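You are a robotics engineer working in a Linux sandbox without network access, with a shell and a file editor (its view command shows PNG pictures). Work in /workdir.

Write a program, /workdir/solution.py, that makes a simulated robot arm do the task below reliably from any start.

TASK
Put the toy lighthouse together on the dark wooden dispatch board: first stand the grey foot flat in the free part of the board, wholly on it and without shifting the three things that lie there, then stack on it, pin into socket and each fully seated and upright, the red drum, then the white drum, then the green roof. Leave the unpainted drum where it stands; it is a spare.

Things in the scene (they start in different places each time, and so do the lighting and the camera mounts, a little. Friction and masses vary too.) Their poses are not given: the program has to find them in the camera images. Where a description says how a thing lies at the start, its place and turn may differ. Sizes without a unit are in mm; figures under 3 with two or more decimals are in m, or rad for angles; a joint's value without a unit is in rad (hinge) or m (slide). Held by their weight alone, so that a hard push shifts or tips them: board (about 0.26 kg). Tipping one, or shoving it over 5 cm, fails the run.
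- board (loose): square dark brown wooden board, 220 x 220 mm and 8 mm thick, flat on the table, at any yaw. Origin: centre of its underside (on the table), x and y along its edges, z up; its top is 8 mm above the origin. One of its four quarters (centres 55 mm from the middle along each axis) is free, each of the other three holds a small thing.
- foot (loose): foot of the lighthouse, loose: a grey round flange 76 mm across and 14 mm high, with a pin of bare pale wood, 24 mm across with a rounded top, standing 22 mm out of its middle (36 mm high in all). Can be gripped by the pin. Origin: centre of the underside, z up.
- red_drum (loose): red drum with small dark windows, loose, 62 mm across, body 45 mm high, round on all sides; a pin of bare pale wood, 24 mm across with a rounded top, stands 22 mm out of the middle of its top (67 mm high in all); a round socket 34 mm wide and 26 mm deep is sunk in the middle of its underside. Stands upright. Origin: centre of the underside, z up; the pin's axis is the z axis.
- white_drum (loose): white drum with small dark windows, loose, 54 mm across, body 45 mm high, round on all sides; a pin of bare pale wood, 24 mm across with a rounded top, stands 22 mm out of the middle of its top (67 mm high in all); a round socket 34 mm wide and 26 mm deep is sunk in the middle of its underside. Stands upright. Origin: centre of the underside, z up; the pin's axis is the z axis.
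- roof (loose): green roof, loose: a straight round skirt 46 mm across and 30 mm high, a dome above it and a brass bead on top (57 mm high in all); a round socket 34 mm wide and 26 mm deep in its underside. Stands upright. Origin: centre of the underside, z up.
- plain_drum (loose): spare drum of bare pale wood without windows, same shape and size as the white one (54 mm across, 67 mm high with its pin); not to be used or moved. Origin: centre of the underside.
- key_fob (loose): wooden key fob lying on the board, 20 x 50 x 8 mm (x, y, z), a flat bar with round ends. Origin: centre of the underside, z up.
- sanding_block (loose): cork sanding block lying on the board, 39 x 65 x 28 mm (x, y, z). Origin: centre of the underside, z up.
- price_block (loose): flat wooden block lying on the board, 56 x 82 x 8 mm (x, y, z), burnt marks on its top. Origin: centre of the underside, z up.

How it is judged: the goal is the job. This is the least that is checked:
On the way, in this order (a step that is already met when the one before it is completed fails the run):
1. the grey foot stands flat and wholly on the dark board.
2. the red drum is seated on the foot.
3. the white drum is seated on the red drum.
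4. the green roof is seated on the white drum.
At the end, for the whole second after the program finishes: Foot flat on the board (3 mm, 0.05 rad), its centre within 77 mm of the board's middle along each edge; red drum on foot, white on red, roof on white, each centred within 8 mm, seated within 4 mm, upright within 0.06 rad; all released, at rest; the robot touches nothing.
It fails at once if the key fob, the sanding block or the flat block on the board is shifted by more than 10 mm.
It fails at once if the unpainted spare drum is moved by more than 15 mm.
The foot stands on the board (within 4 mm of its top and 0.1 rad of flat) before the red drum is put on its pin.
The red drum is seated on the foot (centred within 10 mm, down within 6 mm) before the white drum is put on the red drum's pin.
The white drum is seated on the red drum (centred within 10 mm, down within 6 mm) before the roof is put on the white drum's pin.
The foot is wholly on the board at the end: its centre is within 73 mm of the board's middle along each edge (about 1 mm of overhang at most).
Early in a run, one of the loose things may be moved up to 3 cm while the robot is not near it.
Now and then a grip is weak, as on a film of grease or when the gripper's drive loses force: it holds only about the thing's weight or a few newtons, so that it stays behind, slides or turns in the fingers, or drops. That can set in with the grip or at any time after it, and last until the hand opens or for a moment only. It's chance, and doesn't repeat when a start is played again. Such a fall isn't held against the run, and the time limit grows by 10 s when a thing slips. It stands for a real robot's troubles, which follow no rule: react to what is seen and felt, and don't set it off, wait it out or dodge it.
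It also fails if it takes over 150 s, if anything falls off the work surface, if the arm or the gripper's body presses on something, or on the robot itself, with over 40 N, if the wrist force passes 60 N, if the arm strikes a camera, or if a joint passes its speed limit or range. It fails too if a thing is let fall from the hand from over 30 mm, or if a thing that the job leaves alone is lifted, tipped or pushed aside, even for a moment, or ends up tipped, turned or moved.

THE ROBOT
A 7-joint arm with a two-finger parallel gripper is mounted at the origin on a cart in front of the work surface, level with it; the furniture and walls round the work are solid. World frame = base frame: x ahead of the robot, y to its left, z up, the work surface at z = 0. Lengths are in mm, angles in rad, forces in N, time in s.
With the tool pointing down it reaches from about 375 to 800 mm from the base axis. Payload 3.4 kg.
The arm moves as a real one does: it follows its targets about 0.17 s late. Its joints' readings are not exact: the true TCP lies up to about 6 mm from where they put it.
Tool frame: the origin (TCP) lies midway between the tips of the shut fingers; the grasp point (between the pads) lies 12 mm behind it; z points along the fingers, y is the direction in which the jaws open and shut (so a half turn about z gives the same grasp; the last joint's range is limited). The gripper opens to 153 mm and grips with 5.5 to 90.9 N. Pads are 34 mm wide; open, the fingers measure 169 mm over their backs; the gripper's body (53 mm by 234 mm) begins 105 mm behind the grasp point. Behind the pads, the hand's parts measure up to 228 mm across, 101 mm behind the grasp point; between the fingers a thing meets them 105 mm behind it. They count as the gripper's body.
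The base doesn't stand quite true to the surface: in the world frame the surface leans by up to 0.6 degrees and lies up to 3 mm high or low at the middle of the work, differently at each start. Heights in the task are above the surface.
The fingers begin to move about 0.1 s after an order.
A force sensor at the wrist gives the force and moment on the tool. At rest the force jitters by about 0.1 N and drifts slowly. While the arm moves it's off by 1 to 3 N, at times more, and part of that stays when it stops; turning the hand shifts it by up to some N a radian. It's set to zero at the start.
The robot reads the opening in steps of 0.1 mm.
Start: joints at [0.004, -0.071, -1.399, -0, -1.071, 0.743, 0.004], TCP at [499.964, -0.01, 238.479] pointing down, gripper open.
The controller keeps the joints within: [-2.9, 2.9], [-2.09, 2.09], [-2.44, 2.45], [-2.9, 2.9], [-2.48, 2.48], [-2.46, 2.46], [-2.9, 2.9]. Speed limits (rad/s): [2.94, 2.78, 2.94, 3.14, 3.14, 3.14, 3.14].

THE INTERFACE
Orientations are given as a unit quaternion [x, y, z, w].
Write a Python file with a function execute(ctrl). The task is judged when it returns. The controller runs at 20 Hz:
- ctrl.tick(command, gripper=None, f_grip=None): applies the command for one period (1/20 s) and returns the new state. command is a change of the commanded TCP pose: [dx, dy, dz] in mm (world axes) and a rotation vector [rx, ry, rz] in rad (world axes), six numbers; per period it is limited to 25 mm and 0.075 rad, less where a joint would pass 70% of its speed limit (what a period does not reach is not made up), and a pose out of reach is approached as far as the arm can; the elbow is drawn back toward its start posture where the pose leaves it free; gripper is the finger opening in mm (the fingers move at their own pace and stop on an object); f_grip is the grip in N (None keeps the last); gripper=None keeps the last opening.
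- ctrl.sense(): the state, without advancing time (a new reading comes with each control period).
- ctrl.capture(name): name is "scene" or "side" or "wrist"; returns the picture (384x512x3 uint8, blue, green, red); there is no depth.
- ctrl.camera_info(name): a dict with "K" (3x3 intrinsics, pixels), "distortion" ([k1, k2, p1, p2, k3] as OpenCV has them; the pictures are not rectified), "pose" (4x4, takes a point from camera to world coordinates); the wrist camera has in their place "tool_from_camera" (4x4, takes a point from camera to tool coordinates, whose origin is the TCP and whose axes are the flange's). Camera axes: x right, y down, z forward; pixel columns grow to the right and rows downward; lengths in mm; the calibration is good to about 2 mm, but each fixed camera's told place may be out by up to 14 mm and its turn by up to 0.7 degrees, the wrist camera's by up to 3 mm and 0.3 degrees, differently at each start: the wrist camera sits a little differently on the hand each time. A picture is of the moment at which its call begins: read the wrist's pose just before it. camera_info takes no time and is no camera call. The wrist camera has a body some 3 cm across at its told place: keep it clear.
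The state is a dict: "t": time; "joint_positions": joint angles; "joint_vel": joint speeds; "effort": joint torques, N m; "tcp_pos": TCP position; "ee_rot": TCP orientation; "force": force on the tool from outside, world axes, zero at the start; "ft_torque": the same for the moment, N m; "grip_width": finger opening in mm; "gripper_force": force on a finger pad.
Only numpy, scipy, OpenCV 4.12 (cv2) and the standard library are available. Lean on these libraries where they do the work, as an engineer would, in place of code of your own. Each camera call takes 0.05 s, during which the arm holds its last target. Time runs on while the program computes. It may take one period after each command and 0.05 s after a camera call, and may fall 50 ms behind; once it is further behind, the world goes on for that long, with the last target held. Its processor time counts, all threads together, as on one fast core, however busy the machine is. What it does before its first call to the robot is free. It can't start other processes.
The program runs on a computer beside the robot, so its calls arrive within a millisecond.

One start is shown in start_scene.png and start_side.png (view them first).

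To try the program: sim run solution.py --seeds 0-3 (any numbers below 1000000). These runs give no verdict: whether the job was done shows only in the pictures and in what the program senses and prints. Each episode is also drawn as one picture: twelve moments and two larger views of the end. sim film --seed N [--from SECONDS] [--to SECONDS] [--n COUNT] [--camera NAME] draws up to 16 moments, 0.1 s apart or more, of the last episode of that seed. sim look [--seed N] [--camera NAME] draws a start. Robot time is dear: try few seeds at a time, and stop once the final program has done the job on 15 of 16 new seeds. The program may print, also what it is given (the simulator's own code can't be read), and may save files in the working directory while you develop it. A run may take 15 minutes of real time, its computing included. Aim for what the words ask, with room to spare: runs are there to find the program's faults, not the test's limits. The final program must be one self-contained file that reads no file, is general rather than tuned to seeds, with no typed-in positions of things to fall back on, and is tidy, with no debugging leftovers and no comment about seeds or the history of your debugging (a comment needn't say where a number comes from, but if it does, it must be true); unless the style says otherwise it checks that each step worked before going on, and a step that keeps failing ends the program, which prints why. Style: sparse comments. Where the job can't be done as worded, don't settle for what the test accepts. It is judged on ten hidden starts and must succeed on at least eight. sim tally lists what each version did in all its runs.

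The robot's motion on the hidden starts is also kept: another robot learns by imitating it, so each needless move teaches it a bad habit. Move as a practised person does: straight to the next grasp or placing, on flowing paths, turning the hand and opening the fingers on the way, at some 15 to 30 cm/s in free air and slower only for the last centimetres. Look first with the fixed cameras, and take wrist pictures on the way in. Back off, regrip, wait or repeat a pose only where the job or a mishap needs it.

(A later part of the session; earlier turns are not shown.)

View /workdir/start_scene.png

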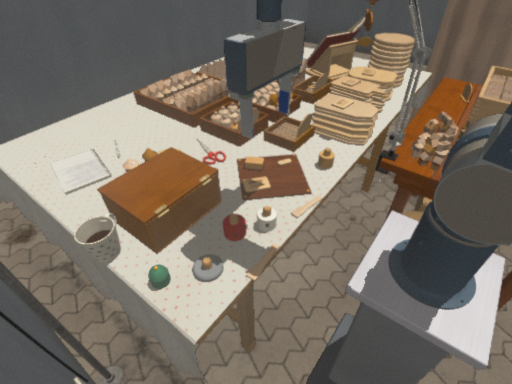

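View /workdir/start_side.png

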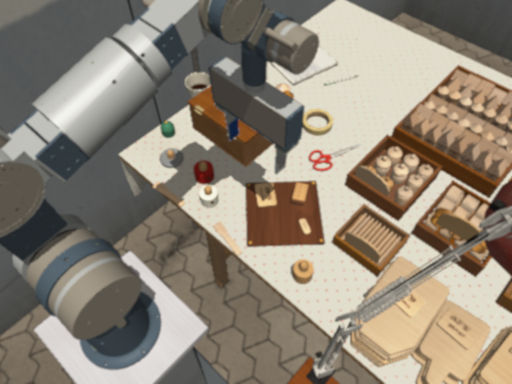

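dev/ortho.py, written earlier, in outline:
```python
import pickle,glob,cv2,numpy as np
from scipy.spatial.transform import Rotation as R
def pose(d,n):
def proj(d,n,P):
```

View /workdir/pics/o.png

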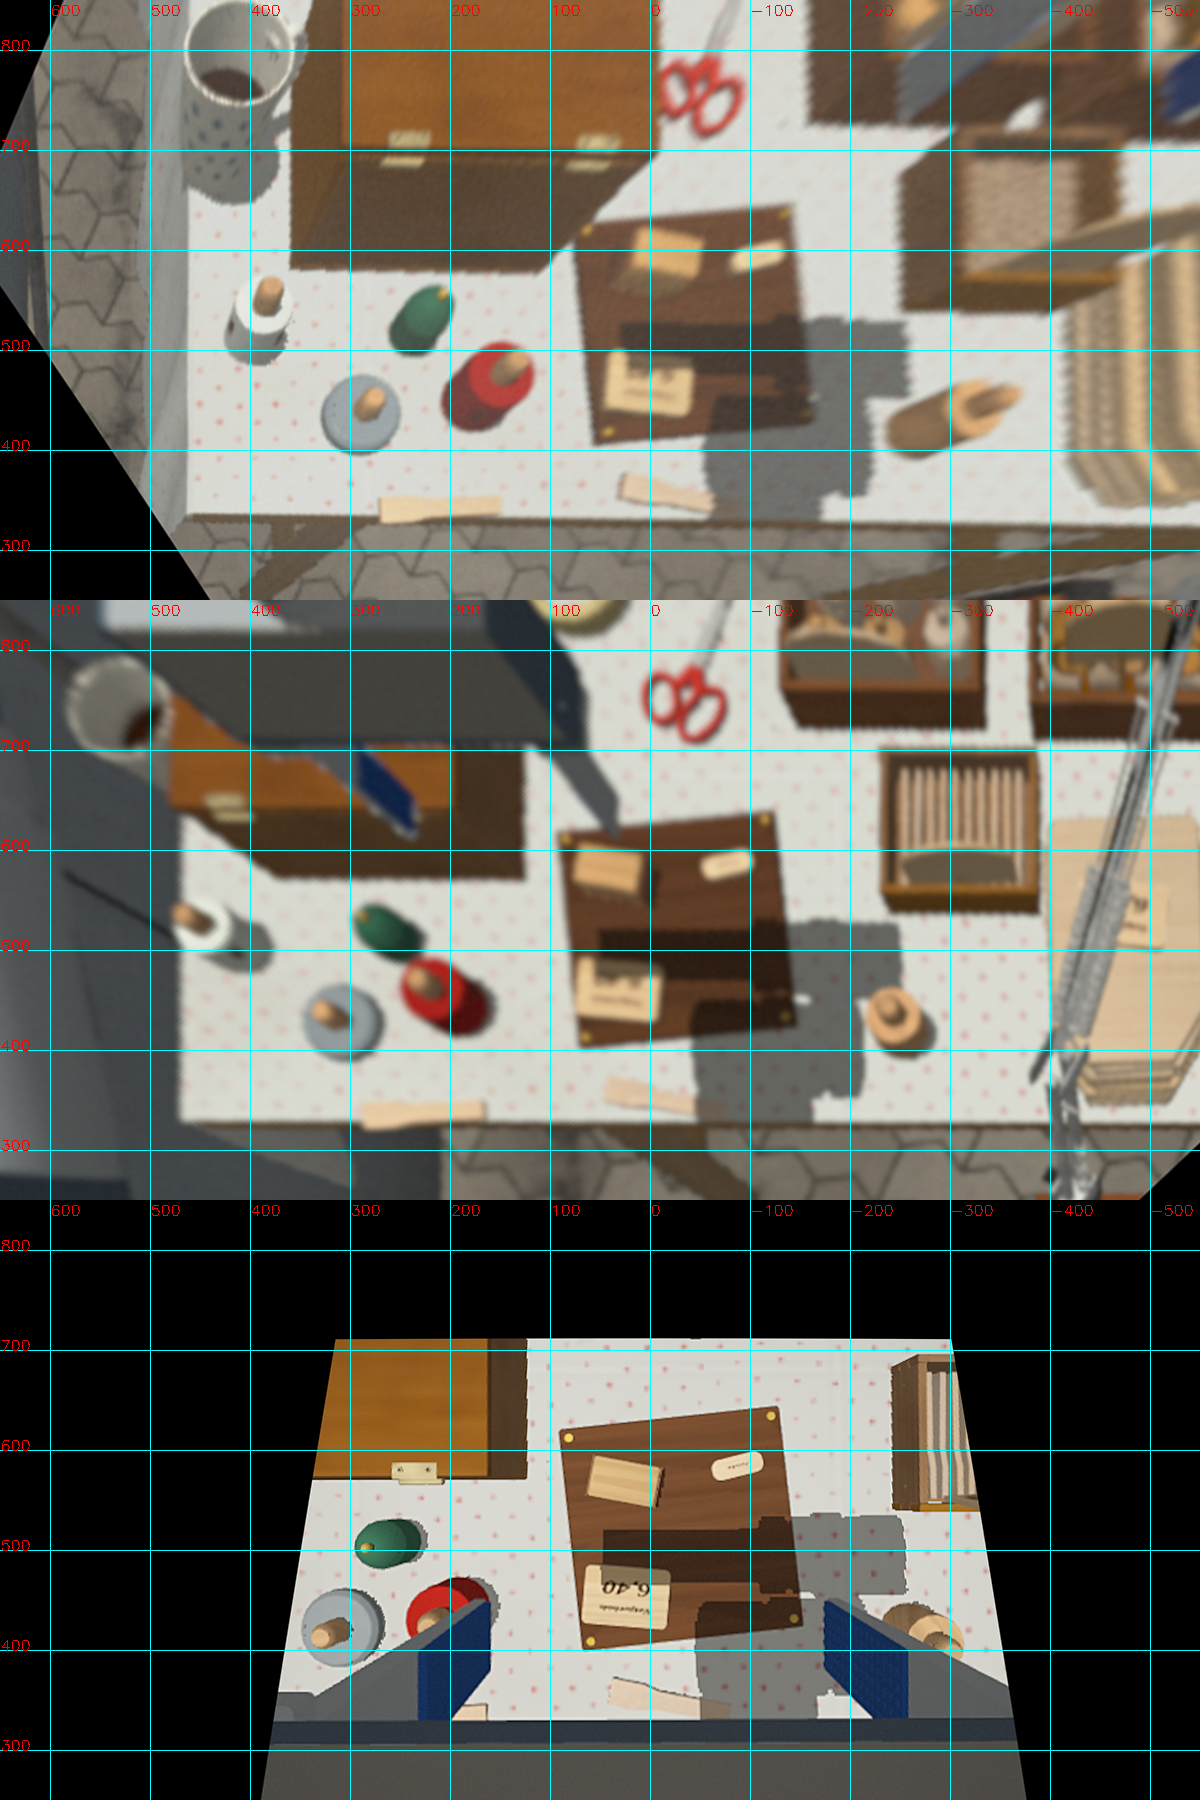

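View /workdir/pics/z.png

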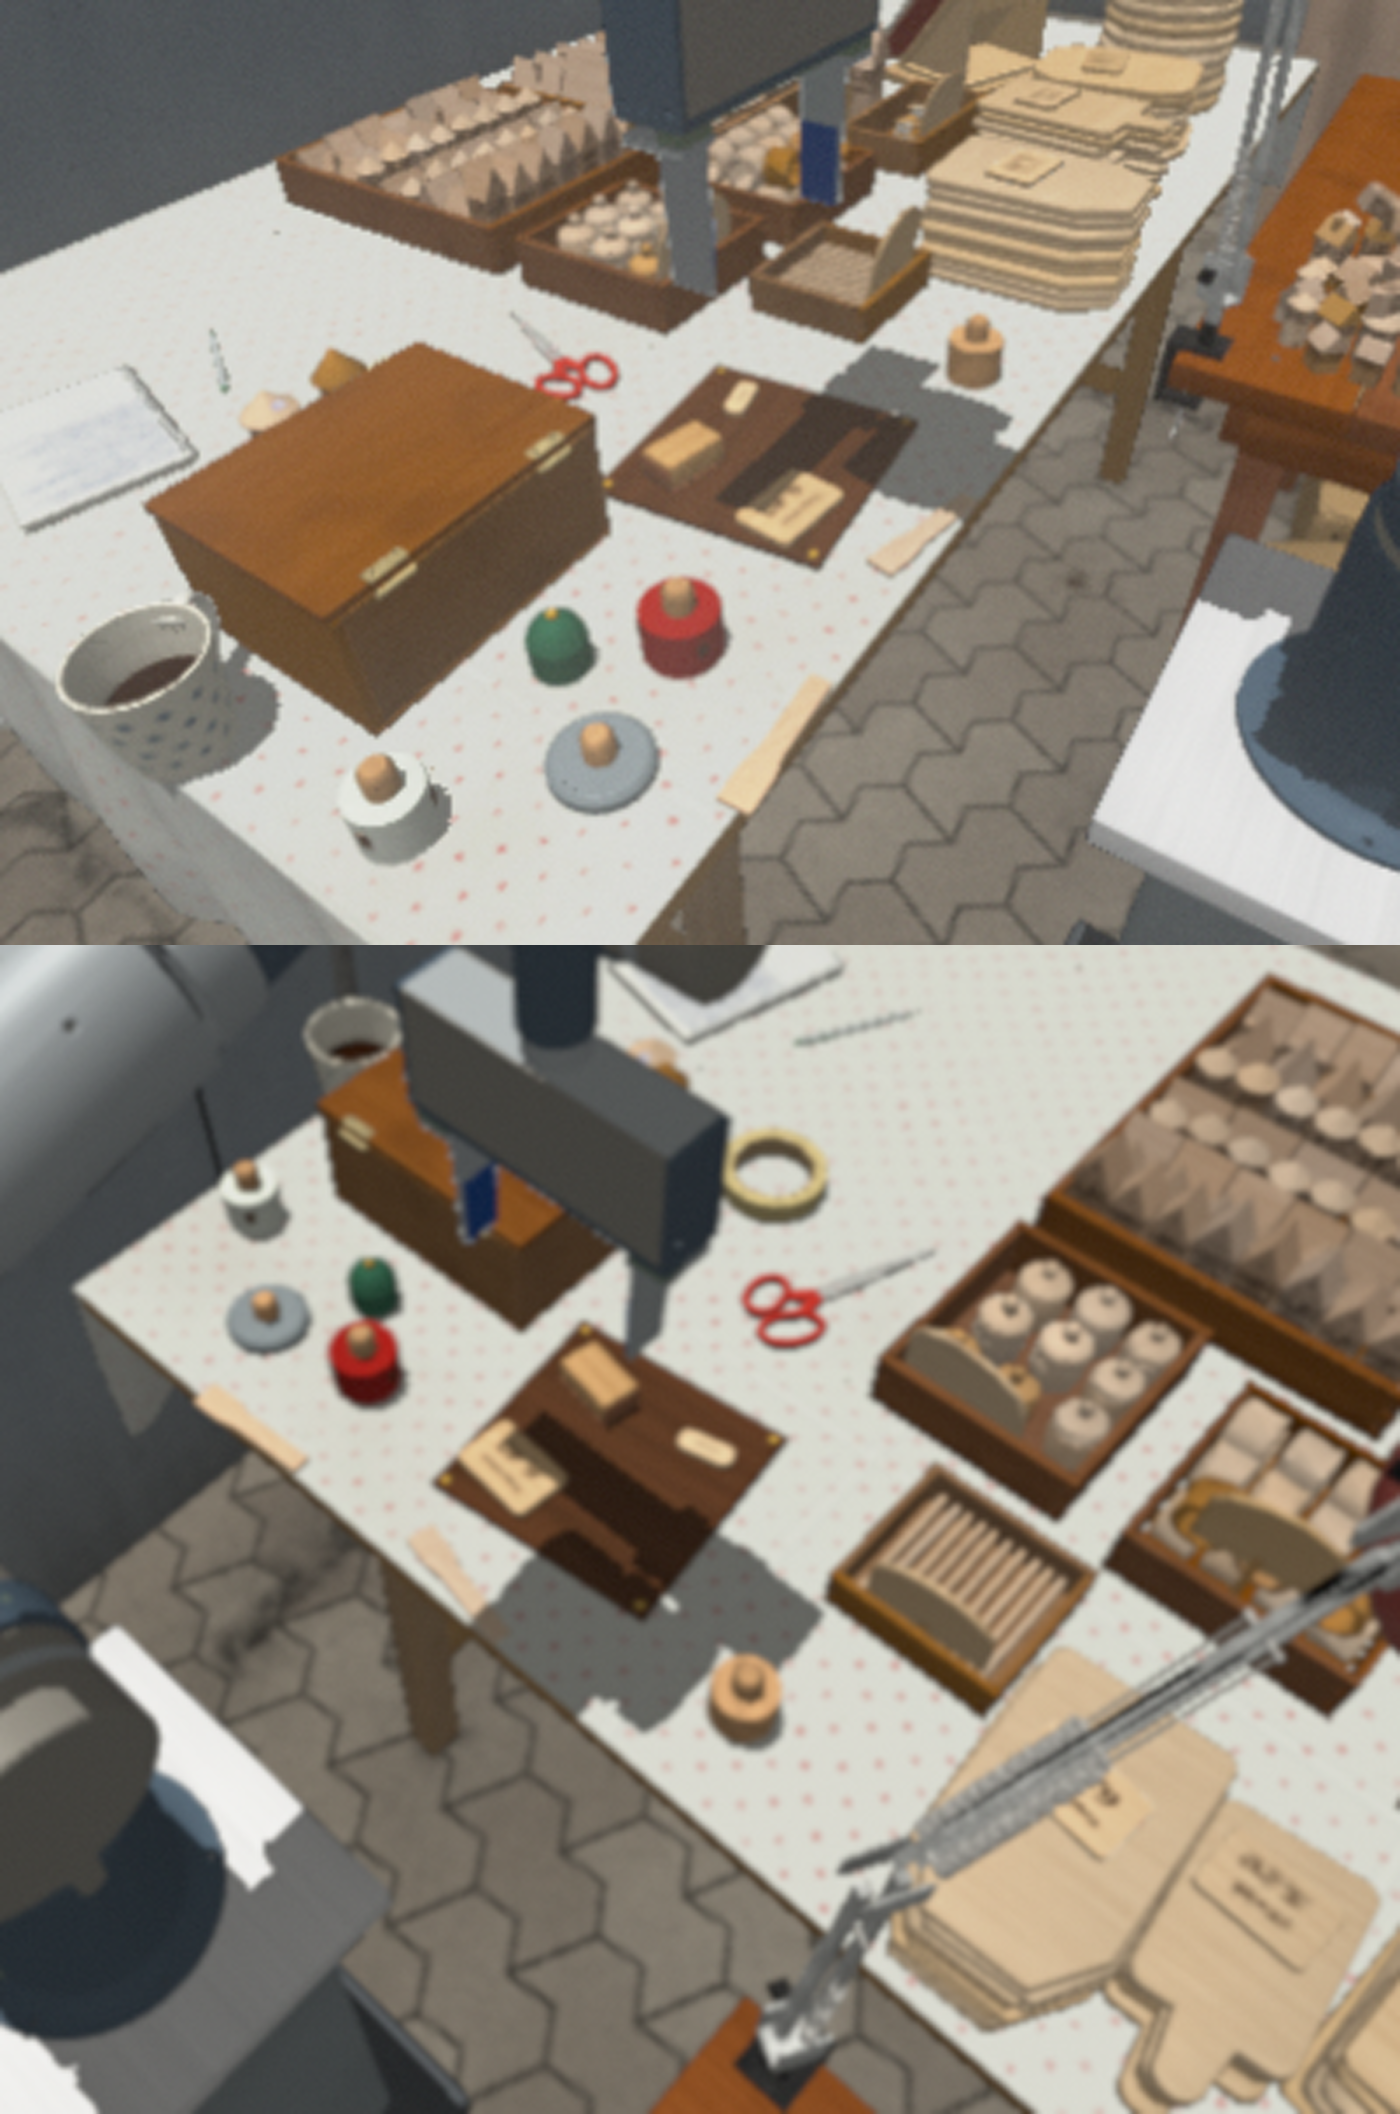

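```bash
cd /workdir; cat > dev/tri.py <<'E'
import sys;sys.path.insert(0,'dev')
from ortho import *
d=D[1]
def tri(a,b):
    o1,r1=ray(d,'scene',(a[0]/3.5+40,a[1]/3.5+60));o2,r2=ray(d,'side',(b[0]/3.5+100,(b[1]-945)/3.5+50))
    t=np.linalg.lstsq(np.c_[r1,-r2],o2-o1,rcond=None)[0];p,q=o1+t[0]*r1,o2+t[1]*r2
    return ((p+q)/2).round(),np.linalg.norm(p-q).round()
print('box',tri((595,412),(520,1243)),tri((325,618),(320,1105)))
print('stack',tri((925,185),(1060,1648)),tri((1070,215),(895,1905)),tri((1025,165),(1095,1790)))
print('sign',tri((905,212),(945,1595)))
print('lamp',tri((1208,275),(778,1990)),tri((1205,345),(775,2055)),tri((1255,130),(900,1880)),tri((1280,10),(1000,1800)))
print('mug',tri((135,655),(352,1020)))
print('plain',tri((977,320),(748,1668)))
E
python3 dev/tri.py
```

```text
box (array([567., 115., 131.]), np.float64(1.0)) (array([569., 363., 129.]), np.float64(6.0))
stack (array([ 556., -412.,  110.]), np.float64(6.0)) (array([ 369., -429.,   99.]), np.float64(55.0)) (array([ 474., -485.,  125.]), np.float64(8.0))
sign (array([ 536., -330.,  116.]), np.float64(2.0))
lamp (array([ 247., -410.,   91.]), np.float64(4.0)) (array([ 235., -426.,    6.]), np.float64(6.0)) (array([ 271., -437.,  237.]), np.float64(59.0)) (array([ 288., -458.,  340.]), np.float64(77.0))
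mug (array([674., 439., 107.]), np.float64(4.0))
plain (array([ 416., -252.,   68.]), np.float64(5.0))
```

```bash
cd /workdir; cat > dev/z2.py <<'E'
import sys;sys.path.insert(0,'dev')
from ortho import *
out=[]
for k in (1,6,11,0):
  d=D[k];im=cv2.resize(d['wrist'][0][170:320],None,fx=4,fy=4,interpolation=cv2.INTER_CUBIC)
  T=np.eye(4);T[:3,:3]=R.from_quat(d['state']['ee_rot']).as_matrix();T[:3,3]=d['state']['tcp_pos']
  for s in(-1,1):
    for x in (-17,17):
      for z in (0,-20,-40,-60,-80):
        p=proj(d,'wrist',T[:3,:3]@[x,s*76.45,z]+T[:3,3]);cv2.circle(im,(int(p[0]*4+1.5),int((p[1]-170)*4+1.5)),2,(0,255,255),-1)
  out.append(im);print(d['wrist'][1]['tool_from_camera'][:3,3],d['wrist'][1]['K'][0])
cv2.imwrite('pics/z.png',np.vstack(out[:3]))
cv2.imwrite('pics/z2.png',np.hstack([cv2.resize(D[k]['wrist'][0][110:290,0:200],None,fx=5,fy=5,interpolation=cv2.INTER_CUBIC) for k in (5,6)]))
E
python3 dev/z2.py
```

View /workdir/pics/z.png

View /workdir/pics/z2.png

```text
[ -67.6703423     7.14580501 -207.6843533 ] [334.19019054   0.         255.03532895]
[ -67.6697148     7.14479756 -207.68791692] [334.19019054   0.         255.03532895]
[ -67.66711019    7.1417617  -207.69725817] [334.19019054   0.         255.03532895]
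[ -67.67006496    7.14472934 -207.68880556] [334.19019054   0.         255.03532895]
```

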